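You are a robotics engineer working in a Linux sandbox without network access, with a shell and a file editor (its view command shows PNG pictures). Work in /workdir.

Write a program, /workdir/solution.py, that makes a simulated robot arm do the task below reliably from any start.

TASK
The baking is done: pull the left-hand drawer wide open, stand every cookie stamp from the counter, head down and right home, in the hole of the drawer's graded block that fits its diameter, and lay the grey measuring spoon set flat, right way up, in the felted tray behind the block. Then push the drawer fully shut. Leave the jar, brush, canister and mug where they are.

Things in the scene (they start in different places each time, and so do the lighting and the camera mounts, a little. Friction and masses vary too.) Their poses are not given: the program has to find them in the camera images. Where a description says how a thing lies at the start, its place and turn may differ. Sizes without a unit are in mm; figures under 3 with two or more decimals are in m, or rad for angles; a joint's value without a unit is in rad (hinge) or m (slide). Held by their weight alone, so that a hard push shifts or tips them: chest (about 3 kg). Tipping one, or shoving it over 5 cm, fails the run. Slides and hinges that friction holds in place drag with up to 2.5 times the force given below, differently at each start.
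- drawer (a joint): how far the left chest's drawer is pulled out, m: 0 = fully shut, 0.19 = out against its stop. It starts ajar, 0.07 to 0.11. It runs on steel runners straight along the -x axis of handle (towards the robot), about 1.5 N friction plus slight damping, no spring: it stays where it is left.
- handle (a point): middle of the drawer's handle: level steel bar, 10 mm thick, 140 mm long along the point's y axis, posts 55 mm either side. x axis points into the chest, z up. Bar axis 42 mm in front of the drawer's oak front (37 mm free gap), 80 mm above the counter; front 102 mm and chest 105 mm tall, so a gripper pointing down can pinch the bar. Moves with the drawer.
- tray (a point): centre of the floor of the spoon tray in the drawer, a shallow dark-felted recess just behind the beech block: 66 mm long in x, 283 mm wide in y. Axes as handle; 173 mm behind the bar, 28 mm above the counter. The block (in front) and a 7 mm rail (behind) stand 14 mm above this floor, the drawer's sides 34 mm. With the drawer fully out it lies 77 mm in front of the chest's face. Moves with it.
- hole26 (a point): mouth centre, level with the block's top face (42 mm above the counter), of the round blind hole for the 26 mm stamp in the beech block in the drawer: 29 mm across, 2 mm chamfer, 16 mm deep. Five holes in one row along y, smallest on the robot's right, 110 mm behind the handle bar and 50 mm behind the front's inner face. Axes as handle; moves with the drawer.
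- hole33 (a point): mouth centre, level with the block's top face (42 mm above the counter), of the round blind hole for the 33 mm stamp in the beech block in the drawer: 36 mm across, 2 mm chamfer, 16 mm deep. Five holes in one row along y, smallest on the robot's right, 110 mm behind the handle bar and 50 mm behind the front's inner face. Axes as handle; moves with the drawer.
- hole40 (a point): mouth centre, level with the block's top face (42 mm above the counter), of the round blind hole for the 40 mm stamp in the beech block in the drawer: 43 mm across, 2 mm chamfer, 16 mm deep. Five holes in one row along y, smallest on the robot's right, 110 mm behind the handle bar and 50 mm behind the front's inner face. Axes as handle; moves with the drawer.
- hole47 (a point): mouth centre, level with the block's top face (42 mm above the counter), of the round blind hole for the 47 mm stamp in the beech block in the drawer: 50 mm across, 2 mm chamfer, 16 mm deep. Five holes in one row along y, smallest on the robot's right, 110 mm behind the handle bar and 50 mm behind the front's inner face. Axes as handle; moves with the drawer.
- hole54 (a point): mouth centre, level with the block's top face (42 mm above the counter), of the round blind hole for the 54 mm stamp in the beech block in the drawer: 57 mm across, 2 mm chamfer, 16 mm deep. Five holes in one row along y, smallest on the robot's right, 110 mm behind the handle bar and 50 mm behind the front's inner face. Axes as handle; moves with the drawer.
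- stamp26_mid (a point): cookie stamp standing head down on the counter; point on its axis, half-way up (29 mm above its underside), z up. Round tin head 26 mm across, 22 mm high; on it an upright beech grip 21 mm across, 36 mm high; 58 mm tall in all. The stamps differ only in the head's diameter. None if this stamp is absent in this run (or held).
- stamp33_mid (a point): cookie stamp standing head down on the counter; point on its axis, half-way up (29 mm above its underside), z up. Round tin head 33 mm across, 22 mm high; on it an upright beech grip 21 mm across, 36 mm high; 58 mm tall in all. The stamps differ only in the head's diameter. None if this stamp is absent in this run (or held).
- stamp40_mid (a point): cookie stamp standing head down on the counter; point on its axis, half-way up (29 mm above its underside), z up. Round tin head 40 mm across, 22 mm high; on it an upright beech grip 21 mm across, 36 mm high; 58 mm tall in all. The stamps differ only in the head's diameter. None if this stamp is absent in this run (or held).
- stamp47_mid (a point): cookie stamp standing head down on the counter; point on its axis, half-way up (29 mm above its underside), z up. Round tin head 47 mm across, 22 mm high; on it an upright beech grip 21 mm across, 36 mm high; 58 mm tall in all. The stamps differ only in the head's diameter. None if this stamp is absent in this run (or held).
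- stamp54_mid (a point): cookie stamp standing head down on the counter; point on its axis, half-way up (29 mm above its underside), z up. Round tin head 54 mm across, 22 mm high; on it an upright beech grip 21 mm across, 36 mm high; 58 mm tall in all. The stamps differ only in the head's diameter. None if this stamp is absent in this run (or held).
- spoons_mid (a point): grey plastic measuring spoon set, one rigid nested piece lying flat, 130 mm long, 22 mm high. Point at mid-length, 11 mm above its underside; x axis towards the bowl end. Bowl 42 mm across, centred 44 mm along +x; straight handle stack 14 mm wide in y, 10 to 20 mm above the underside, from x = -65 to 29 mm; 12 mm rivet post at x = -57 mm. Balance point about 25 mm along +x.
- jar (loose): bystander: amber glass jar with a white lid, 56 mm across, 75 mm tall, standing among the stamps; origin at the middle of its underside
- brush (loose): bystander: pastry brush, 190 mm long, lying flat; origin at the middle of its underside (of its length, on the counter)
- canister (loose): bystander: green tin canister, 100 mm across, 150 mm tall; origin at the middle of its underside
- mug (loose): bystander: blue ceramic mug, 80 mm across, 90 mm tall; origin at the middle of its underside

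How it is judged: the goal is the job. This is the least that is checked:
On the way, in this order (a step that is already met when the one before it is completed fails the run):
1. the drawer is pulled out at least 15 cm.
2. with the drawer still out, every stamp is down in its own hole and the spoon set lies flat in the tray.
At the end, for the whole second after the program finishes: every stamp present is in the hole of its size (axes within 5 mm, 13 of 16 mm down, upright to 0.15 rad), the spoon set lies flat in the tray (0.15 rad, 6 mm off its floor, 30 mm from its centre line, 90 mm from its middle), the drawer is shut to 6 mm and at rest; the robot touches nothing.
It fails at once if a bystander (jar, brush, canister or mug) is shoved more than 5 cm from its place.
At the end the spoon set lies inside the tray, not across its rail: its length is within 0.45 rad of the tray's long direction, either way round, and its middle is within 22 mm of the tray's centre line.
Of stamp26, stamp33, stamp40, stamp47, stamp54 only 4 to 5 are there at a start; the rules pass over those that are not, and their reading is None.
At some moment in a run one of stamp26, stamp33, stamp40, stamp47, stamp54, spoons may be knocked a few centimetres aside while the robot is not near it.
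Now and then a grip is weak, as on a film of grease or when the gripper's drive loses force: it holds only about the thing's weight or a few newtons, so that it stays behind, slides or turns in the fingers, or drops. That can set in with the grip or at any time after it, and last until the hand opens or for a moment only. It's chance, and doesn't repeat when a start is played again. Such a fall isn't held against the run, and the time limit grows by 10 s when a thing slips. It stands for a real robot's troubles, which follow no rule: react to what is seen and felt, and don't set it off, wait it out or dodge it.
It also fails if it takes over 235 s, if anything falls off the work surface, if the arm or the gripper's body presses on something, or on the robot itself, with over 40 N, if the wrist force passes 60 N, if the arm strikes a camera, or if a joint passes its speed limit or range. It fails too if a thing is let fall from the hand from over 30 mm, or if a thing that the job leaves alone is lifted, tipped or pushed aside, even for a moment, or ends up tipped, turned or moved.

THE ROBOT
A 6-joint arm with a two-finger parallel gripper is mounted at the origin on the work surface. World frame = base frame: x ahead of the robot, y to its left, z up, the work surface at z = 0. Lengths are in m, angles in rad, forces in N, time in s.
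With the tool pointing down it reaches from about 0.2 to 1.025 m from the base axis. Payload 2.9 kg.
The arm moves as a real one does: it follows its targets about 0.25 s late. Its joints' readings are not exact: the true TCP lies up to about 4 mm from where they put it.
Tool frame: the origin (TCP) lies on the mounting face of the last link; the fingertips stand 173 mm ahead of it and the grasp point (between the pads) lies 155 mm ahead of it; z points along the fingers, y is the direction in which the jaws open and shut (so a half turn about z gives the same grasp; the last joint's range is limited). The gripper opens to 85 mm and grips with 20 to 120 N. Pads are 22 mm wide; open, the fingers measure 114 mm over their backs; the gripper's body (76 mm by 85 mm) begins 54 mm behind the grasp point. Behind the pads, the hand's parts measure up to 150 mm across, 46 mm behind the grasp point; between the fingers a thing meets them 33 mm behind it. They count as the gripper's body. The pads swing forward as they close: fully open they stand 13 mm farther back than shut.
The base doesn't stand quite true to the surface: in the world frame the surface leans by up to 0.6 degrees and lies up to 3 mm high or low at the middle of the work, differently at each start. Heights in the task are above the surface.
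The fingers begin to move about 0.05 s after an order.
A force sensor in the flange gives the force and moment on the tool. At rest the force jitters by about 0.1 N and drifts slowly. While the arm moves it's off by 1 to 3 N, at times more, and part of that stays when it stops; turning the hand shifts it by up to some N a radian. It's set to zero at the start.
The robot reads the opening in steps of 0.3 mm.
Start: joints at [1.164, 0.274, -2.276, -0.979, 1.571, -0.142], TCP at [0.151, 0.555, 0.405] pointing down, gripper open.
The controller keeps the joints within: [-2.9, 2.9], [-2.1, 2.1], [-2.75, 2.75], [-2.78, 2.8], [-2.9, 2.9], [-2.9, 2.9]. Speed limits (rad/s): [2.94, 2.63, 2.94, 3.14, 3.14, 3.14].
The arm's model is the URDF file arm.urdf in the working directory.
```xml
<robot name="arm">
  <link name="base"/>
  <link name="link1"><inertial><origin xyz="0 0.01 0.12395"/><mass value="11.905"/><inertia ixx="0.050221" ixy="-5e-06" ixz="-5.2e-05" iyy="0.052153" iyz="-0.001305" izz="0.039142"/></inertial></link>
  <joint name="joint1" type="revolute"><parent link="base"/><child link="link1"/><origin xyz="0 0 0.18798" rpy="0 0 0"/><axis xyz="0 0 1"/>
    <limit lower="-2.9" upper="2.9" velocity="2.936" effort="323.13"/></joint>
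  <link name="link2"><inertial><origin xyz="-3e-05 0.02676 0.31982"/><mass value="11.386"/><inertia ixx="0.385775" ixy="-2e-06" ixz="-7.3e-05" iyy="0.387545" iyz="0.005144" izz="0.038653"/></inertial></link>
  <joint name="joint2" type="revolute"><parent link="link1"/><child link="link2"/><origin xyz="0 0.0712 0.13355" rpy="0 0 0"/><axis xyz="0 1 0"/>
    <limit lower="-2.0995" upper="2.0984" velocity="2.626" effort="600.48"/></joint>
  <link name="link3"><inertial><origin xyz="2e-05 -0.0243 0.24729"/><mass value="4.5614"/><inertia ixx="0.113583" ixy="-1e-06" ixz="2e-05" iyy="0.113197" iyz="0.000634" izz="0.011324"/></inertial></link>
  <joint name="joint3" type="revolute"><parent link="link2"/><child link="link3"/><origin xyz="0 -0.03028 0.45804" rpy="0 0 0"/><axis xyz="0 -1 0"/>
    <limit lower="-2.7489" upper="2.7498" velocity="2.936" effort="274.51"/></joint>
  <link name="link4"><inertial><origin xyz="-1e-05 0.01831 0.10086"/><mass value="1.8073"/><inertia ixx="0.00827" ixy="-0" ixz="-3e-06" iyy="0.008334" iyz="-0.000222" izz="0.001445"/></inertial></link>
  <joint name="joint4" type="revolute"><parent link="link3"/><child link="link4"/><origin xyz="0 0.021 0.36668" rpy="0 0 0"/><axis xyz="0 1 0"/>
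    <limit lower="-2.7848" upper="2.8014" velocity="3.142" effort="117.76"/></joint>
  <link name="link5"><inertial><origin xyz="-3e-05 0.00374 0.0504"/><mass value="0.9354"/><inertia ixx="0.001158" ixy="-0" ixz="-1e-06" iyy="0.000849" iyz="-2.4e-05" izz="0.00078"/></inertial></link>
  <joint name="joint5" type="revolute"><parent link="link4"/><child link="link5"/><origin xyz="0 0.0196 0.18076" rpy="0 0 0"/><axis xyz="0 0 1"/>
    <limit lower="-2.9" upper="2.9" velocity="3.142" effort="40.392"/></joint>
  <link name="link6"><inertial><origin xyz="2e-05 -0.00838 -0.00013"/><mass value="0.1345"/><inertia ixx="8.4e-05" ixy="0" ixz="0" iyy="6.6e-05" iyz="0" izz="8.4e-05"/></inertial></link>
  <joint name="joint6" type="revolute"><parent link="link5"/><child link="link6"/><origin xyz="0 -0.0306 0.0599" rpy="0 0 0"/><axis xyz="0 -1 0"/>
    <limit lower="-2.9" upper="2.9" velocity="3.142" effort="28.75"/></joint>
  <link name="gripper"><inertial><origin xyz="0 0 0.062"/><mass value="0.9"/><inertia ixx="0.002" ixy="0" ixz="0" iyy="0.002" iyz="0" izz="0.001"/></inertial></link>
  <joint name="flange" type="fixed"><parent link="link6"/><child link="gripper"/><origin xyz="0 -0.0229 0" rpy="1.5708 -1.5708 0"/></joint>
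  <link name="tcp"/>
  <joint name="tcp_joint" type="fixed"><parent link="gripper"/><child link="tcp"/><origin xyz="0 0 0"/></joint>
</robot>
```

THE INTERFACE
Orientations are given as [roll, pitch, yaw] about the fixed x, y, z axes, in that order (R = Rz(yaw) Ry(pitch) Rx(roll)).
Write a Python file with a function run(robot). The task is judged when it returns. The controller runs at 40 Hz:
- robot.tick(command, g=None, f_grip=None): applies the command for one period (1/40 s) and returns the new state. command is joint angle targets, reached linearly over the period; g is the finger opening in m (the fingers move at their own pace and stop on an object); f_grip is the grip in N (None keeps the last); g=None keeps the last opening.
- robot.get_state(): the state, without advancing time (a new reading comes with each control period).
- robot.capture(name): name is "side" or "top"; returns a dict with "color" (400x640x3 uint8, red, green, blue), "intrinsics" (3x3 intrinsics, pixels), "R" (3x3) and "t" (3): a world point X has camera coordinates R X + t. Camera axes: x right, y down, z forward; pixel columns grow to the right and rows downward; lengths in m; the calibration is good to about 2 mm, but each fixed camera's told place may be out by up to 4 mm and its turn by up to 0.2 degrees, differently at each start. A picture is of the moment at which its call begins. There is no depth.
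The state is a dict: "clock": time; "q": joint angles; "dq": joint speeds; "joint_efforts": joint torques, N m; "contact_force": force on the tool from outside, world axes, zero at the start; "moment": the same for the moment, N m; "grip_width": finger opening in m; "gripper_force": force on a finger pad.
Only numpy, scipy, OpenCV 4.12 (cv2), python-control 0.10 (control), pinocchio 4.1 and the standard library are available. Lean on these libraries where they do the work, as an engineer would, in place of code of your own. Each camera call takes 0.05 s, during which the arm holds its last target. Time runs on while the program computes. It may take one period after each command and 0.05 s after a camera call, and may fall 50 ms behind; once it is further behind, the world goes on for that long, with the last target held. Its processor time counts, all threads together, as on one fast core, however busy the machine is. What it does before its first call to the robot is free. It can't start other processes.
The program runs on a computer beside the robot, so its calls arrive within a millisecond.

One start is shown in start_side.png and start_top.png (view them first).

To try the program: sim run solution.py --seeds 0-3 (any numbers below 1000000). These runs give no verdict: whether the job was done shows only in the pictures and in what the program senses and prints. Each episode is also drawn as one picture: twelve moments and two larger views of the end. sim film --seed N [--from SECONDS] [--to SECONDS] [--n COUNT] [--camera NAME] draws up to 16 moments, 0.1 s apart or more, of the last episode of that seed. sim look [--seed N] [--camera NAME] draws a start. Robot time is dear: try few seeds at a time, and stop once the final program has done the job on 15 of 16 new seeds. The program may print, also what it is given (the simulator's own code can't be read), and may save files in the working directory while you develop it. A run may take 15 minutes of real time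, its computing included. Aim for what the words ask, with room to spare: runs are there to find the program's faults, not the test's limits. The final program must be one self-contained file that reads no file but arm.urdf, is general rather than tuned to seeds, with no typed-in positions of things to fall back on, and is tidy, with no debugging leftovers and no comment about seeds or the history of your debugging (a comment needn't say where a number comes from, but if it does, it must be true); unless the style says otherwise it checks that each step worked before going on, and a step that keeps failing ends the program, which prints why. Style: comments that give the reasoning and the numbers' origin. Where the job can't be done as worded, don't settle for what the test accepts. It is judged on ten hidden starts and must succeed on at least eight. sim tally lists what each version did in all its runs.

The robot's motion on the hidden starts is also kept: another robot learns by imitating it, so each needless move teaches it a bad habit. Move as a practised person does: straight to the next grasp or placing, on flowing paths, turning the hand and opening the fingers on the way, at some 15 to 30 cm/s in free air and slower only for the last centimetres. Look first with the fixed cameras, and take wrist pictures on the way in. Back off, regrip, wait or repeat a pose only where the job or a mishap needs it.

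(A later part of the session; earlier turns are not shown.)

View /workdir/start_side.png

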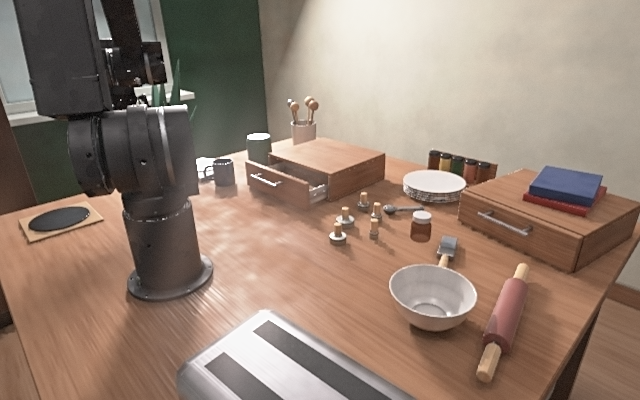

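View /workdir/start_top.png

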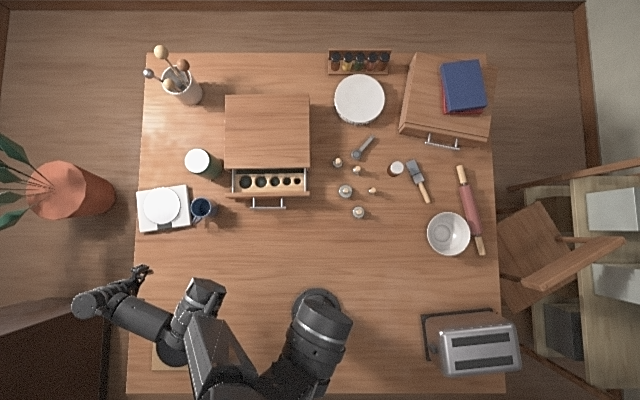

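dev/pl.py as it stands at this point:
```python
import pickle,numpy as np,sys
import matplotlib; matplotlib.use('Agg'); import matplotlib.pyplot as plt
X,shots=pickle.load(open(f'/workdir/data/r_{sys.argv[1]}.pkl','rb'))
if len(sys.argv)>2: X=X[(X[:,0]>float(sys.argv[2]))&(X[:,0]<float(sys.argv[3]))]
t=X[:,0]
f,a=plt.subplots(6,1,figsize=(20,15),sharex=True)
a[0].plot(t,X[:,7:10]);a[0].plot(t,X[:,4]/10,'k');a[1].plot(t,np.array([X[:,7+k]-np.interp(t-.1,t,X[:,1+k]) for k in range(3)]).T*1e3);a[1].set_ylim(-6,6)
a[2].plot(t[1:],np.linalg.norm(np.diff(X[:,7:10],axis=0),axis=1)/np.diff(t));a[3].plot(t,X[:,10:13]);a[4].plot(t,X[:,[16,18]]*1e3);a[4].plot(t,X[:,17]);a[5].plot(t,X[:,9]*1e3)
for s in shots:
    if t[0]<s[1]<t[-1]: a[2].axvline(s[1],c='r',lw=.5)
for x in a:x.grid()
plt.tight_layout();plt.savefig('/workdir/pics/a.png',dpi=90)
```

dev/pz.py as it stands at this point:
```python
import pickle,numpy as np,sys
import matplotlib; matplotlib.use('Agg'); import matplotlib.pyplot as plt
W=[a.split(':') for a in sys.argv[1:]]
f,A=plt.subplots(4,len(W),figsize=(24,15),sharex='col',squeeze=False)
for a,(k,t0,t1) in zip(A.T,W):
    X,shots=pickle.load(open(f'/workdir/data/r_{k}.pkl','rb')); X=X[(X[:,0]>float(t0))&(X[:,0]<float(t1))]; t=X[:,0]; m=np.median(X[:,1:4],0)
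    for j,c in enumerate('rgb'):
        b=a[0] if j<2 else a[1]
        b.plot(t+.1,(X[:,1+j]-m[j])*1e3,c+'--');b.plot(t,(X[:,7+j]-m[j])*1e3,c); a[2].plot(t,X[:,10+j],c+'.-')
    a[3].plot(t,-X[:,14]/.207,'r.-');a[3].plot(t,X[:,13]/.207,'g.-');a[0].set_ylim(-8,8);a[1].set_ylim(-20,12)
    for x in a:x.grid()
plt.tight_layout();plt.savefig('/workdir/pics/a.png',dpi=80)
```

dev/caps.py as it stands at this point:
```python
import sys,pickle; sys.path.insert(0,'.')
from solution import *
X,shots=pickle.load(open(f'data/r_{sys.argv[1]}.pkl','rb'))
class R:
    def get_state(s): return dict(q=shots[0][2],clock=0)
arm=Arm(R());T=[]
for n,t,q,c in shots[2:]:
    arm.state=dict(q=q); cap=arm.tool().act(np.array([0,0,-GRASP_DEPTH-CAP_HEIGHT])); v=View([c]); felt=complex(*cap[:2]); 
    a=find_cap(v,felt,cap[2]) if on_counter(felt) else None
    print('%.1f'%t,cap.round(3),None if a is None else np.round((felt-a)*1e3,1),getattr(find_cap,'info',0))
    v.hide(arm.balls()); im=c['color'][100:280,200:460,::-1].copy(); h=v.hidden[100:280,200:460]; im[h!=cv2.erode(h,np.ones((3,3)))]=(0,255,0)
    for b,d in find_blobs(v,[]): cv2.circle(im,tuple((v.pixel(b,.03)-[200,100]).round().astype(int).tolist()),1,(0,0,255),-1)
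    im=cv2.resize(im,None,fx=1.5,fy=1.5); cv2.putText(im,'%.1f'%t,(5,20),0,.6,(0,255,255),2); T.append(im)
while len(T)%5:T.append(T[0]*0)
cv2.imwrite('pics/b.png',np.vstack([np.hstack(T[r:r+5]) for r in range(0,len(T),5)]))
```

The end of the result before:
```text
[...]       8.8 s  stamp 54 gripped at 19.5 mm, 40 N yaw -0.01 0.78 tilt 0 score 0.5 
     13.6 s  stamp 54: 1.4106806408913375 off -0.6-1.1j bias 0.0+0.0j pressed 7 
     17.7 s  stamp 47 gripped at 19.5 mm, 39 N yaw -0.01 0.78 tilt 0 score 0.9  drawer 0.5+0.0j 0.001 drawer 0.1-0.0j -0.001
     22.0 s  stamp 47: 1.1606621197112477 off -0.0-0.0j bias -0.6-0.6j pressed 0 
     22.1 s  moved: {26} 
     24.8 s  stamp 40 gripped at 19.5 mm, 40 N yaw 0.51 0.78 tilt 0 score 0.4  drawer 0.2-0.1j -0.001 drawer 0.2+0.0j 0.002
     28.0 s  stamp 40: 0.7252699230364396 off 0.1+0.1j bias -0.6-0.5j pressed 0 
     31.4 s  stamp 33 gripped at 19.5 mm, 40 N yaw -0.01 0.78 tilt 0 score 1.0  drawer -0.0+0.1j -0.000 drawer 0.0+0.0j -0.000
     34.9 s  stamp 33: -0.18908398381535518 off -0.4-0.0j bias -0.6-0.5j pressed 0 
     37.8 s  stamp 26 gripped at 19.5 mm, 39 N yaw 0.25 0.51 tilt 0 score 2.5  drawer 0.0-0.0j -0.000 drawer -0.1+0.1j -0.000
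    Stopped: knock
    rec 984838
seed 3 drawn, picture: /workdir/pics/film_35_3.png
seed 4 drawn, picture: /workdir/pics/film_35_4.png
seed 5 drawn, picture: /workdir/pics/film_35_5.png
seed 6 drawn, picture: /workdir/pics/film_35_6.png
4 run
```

```bash
cd /workdir; sed -i 's/a\[1\].set_ylim(-20,12)/a[1].set_ylim(-22,16)/' dev/pz.py; python3 dev/pz.py 545472:25.3:26.9 571364:11.2:15 571364:25.3:28.3; cp pics/a.png pics/c.png; python3 dev/pl.py 805755 28 33; cp pics/a.png pics/d.png; python3 dev/pl.py 984838 35 41
cat > dev/last.py <<'E'
import sys,pickle,cv2,numpy as np
T=[]
for a in sys.argv[1:]:
    k,*idx=a.split(':'); X,shots=pickle.load(open(f'data/r_{k}.pkl','rb'))
    for i in idx:
        n,t,q,c=shots[int(i)] if '.' not in i else min(shots,key=lambda s:abs(s[1]-float(i)))
        im=cv2.resize(c['color'][105:265,215:455,::-1],None,fx=2.7,fy=2.7,interpolation=cv2.INTER_CUBIC); cv2.putText(im,'%s %.1f'%(k,t),(5,20),0,.6,(0,255,255),2); T.append(im)
while len(T)%3:T.append(T[0]*0)
cv2.imwrite('pics/b.png',np.vstack([np.hstack(T[r:r+3]) for r in range(0,len(T),3)]))
E
python3 dev/last.py 805755:-3:-2:-1 984838:-4:-2:-1 545472:29.5:-1 571364:-1
```

View /workdir/pics/b.png

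View /workdir/pics/c.png

View /workdir/pics/d.png

View /workdir/pics/a.png

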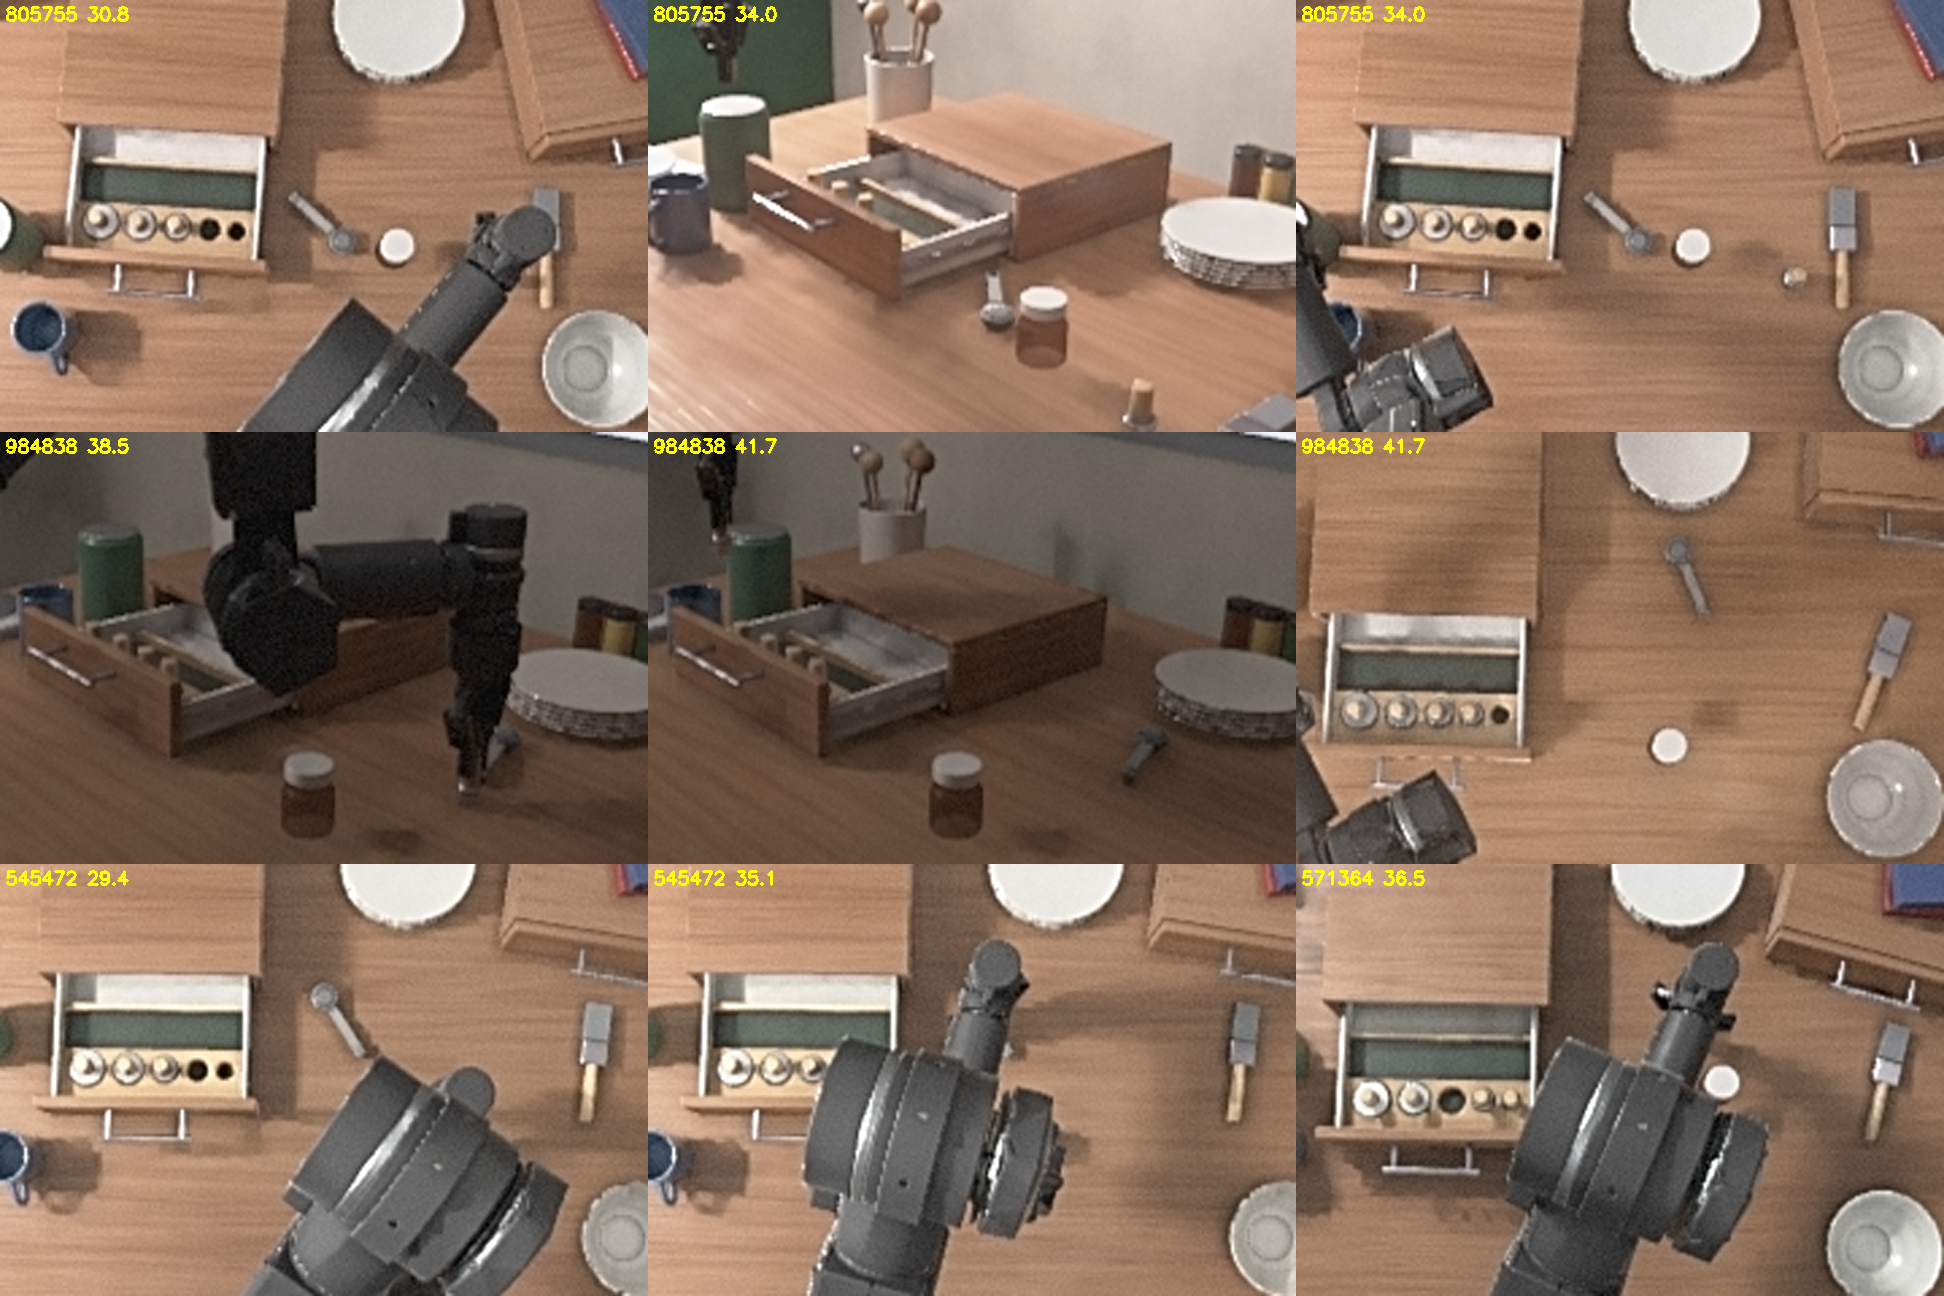

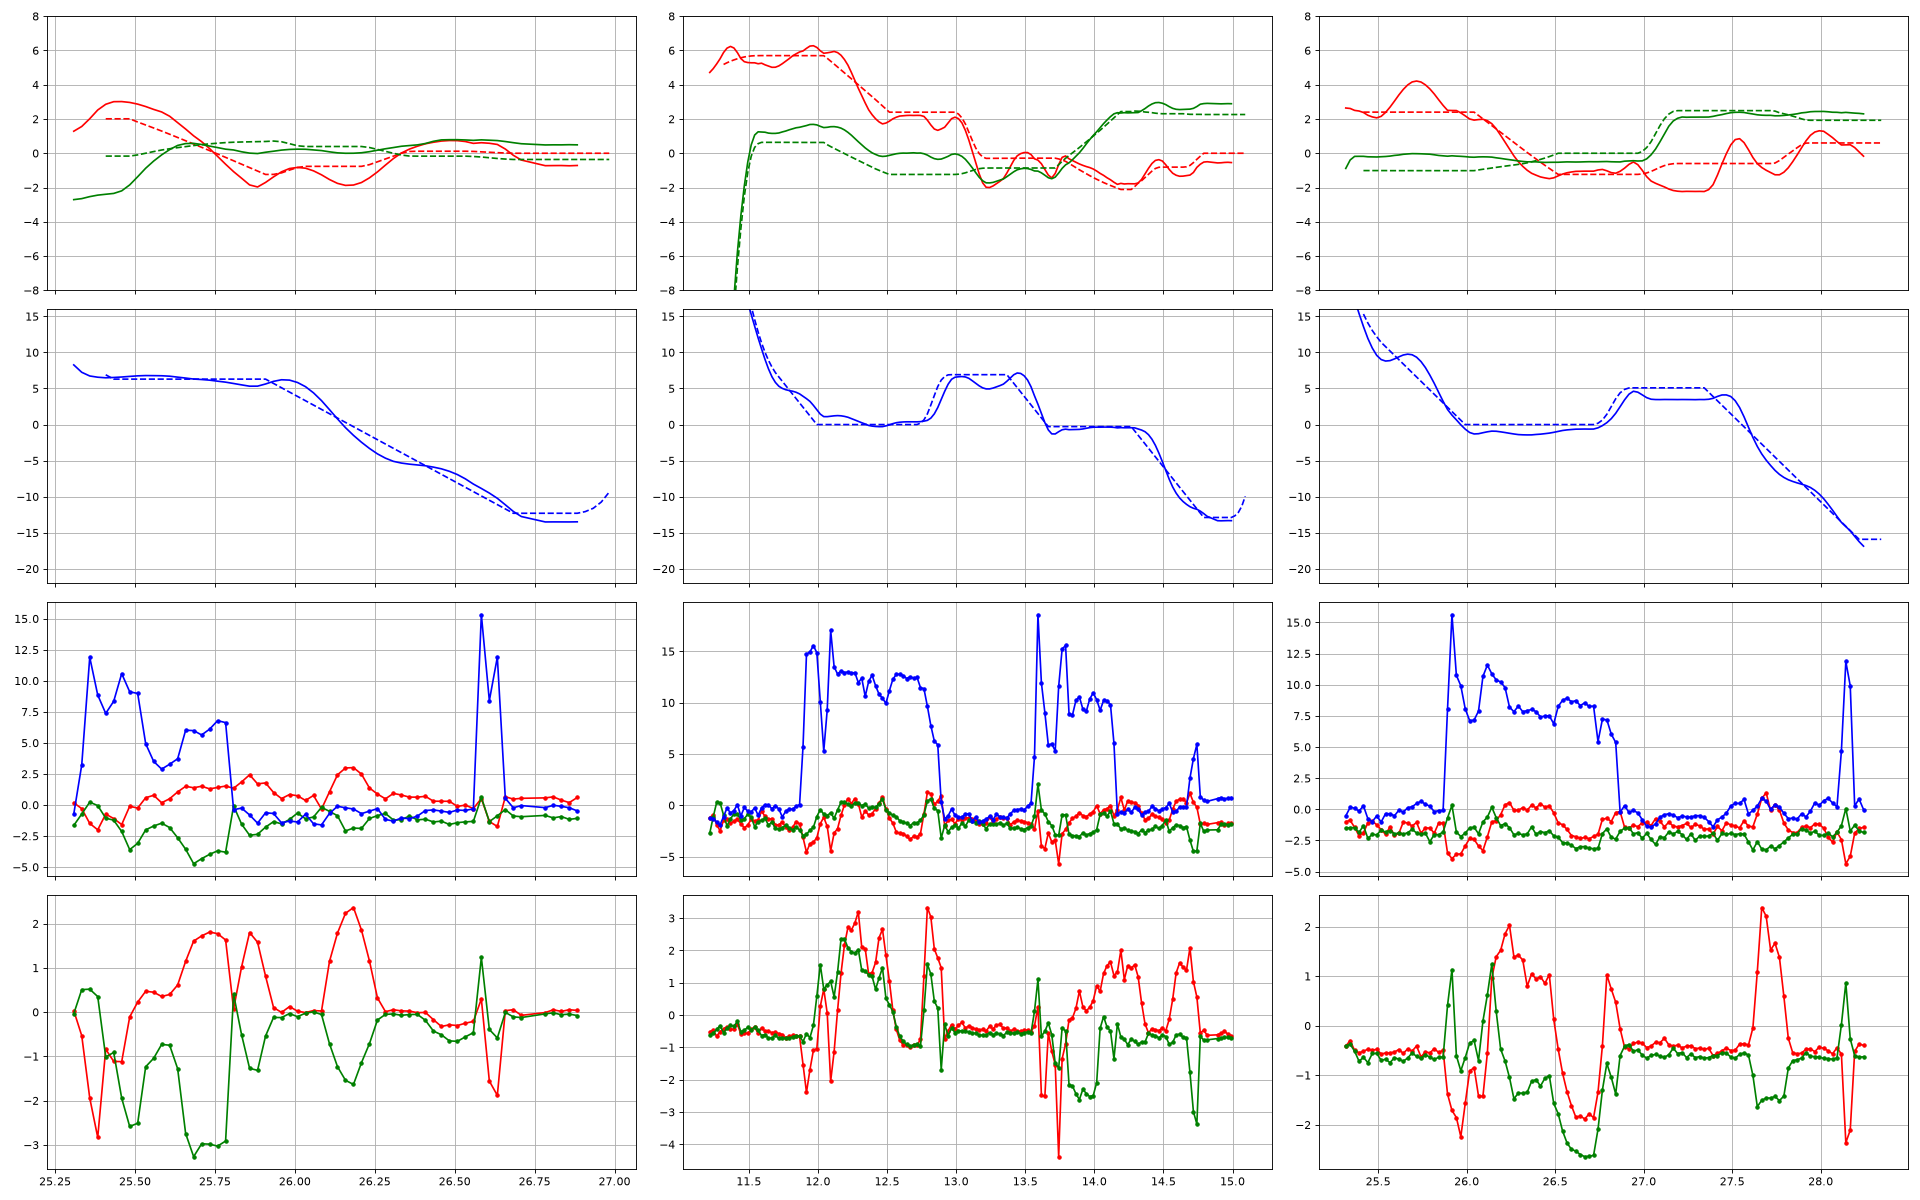

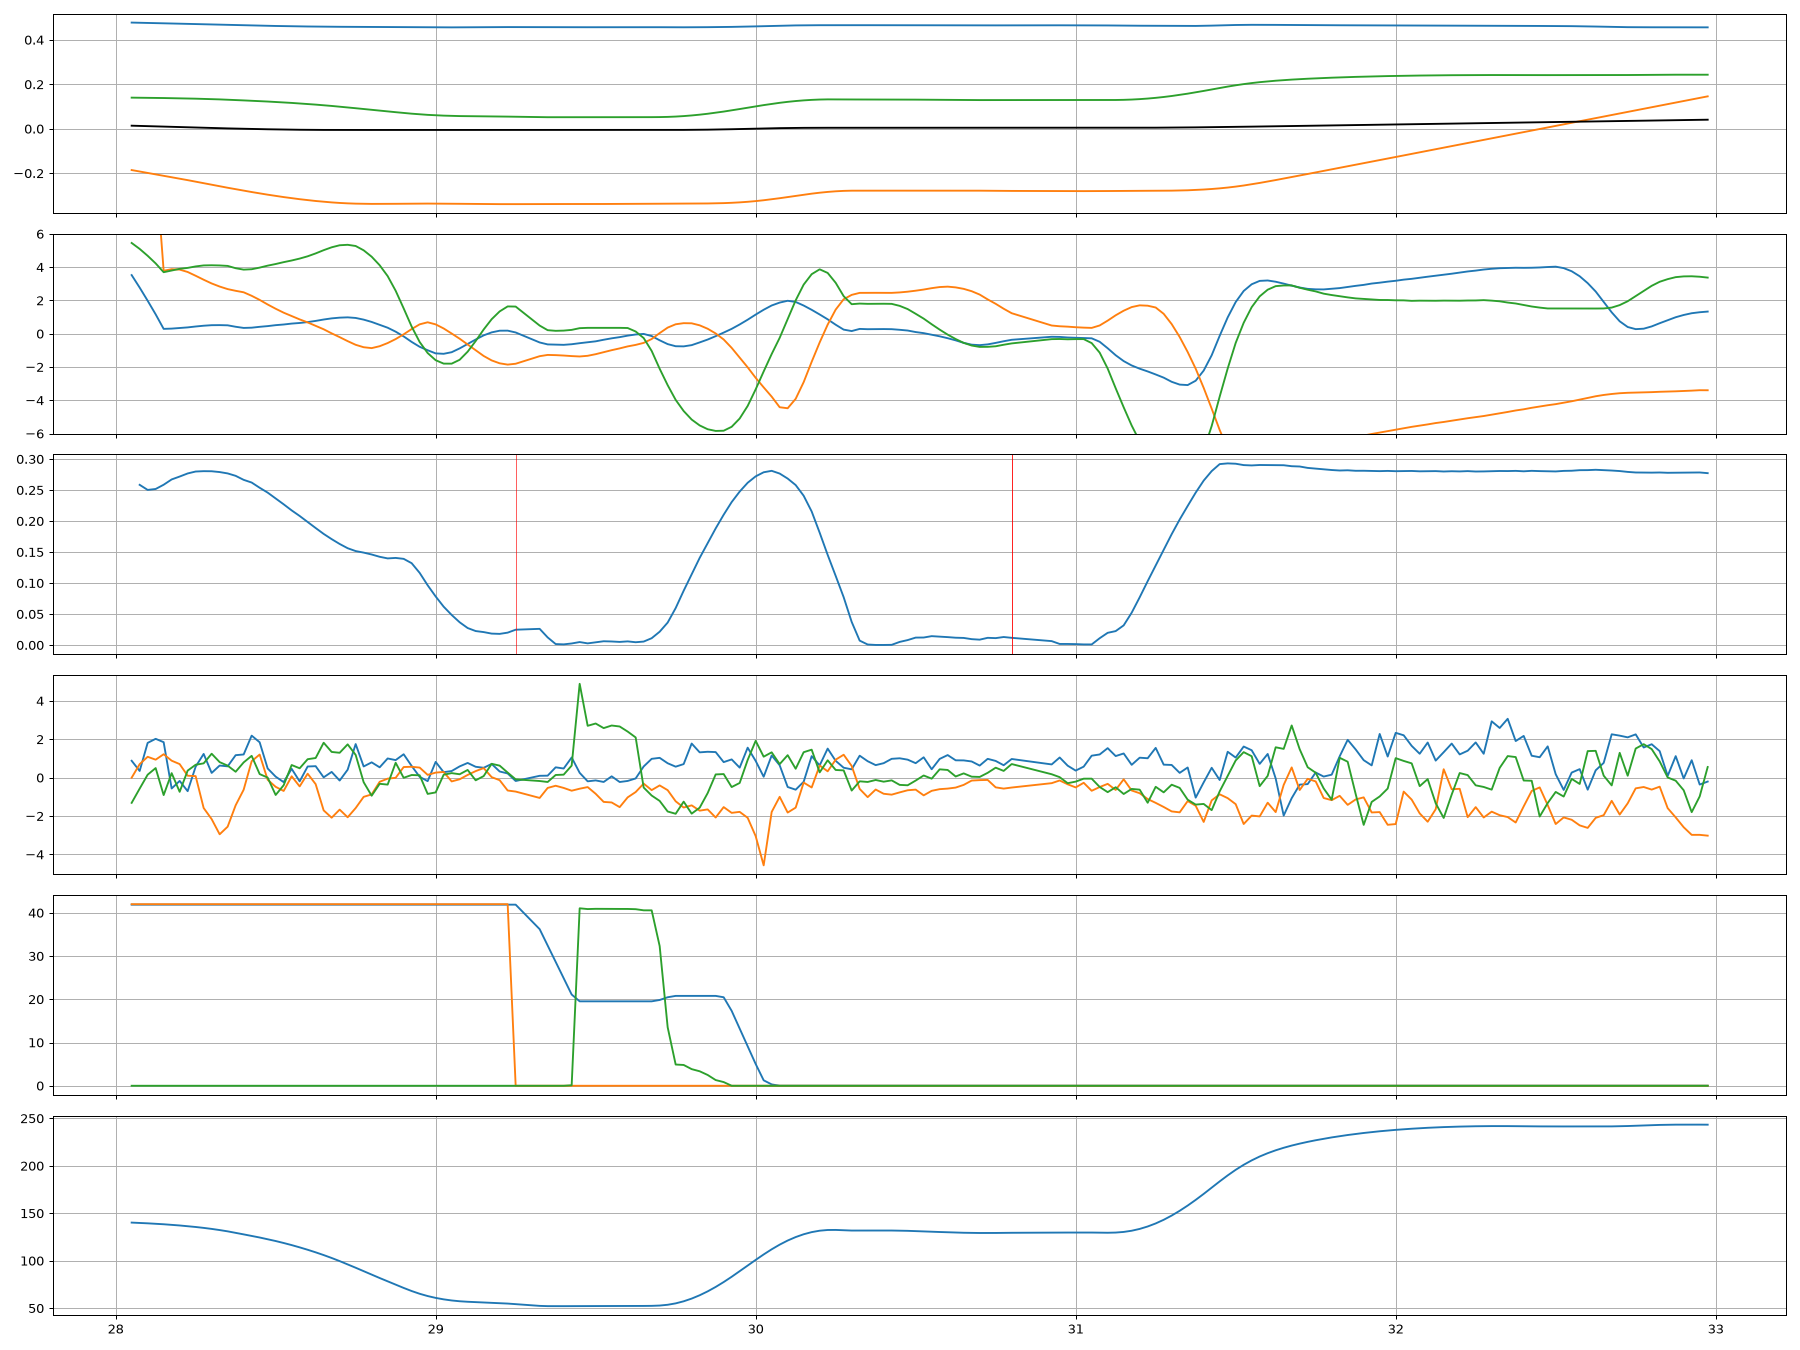

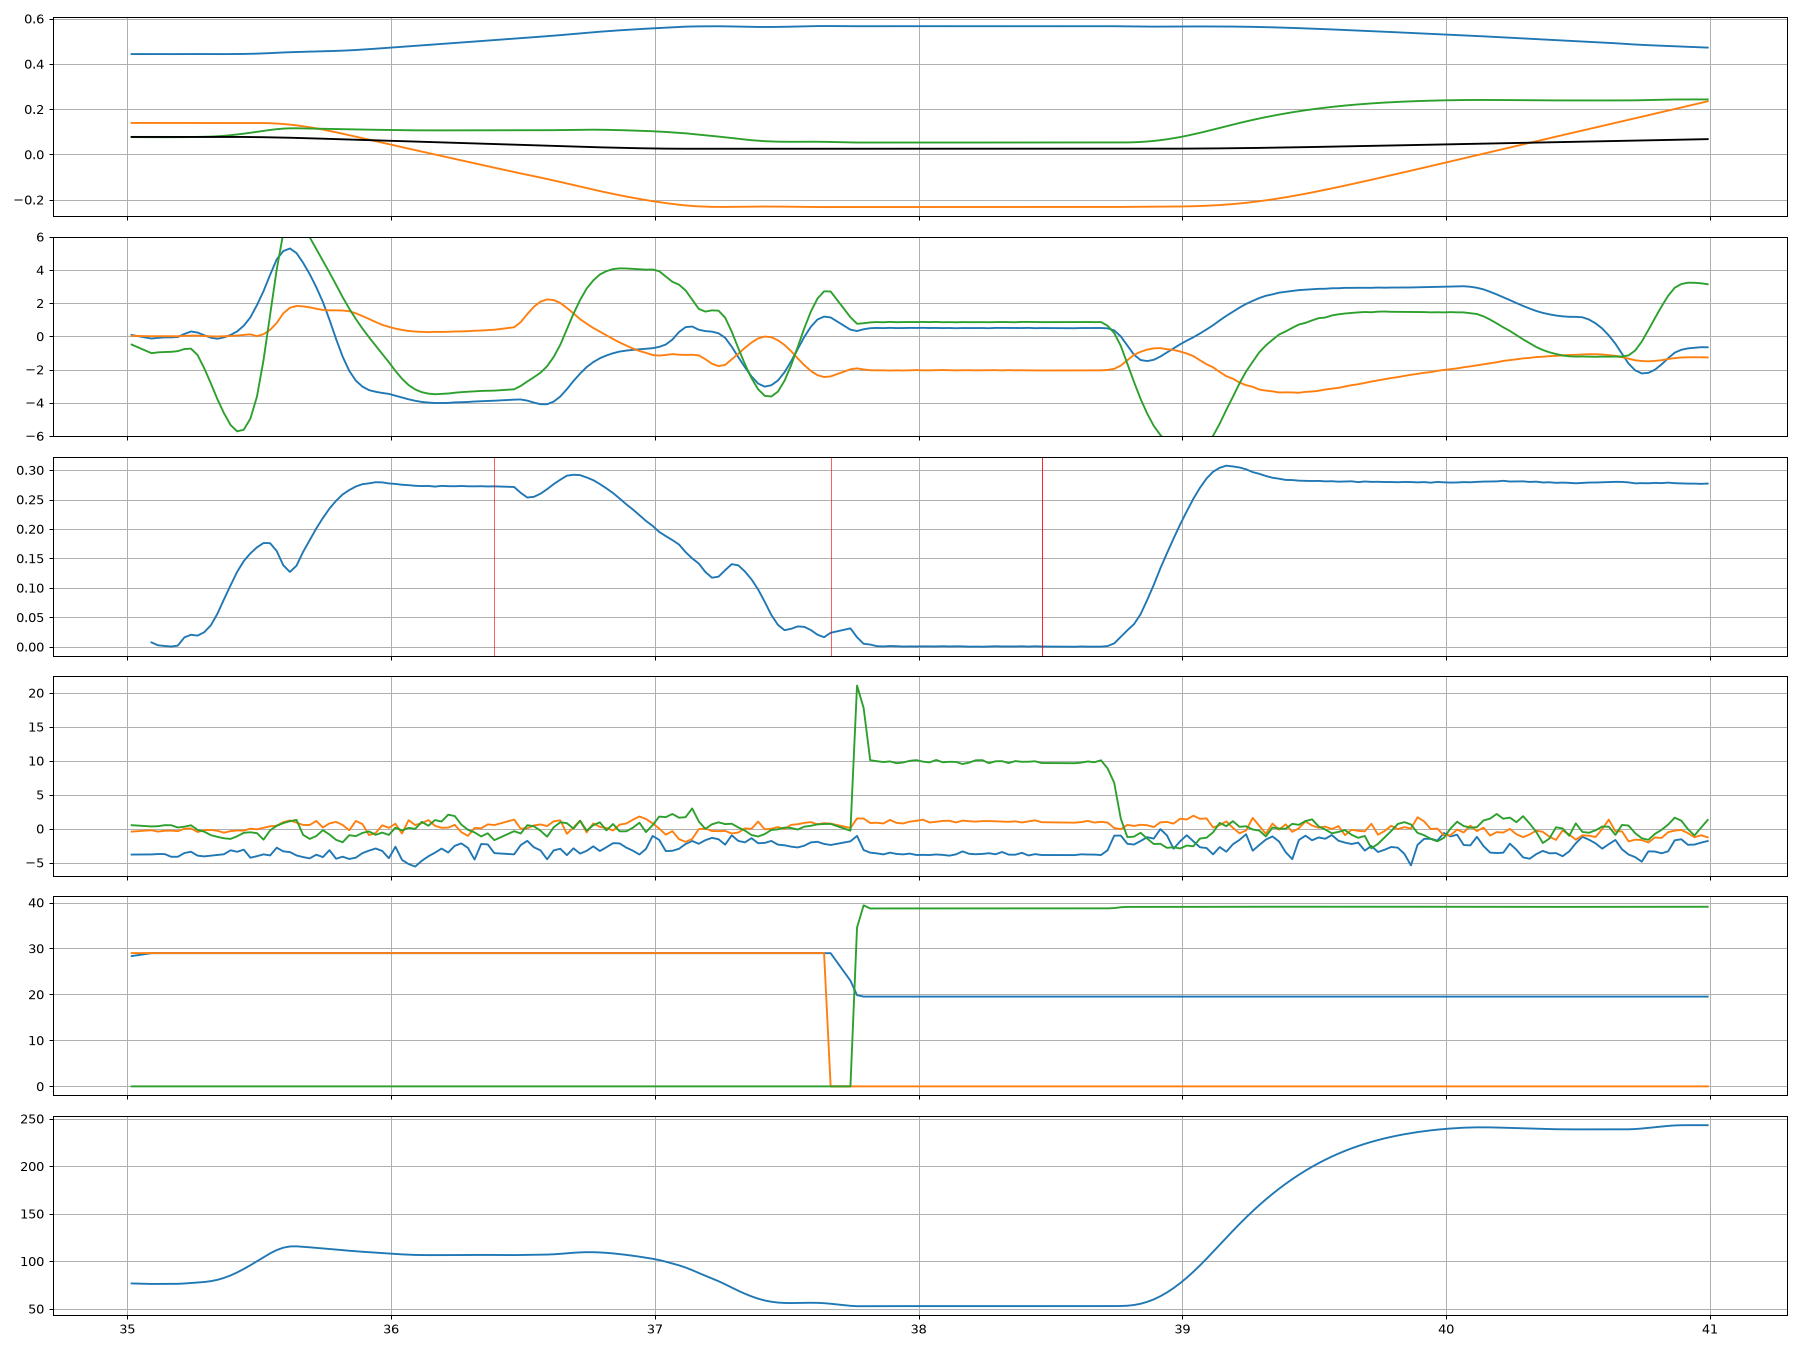

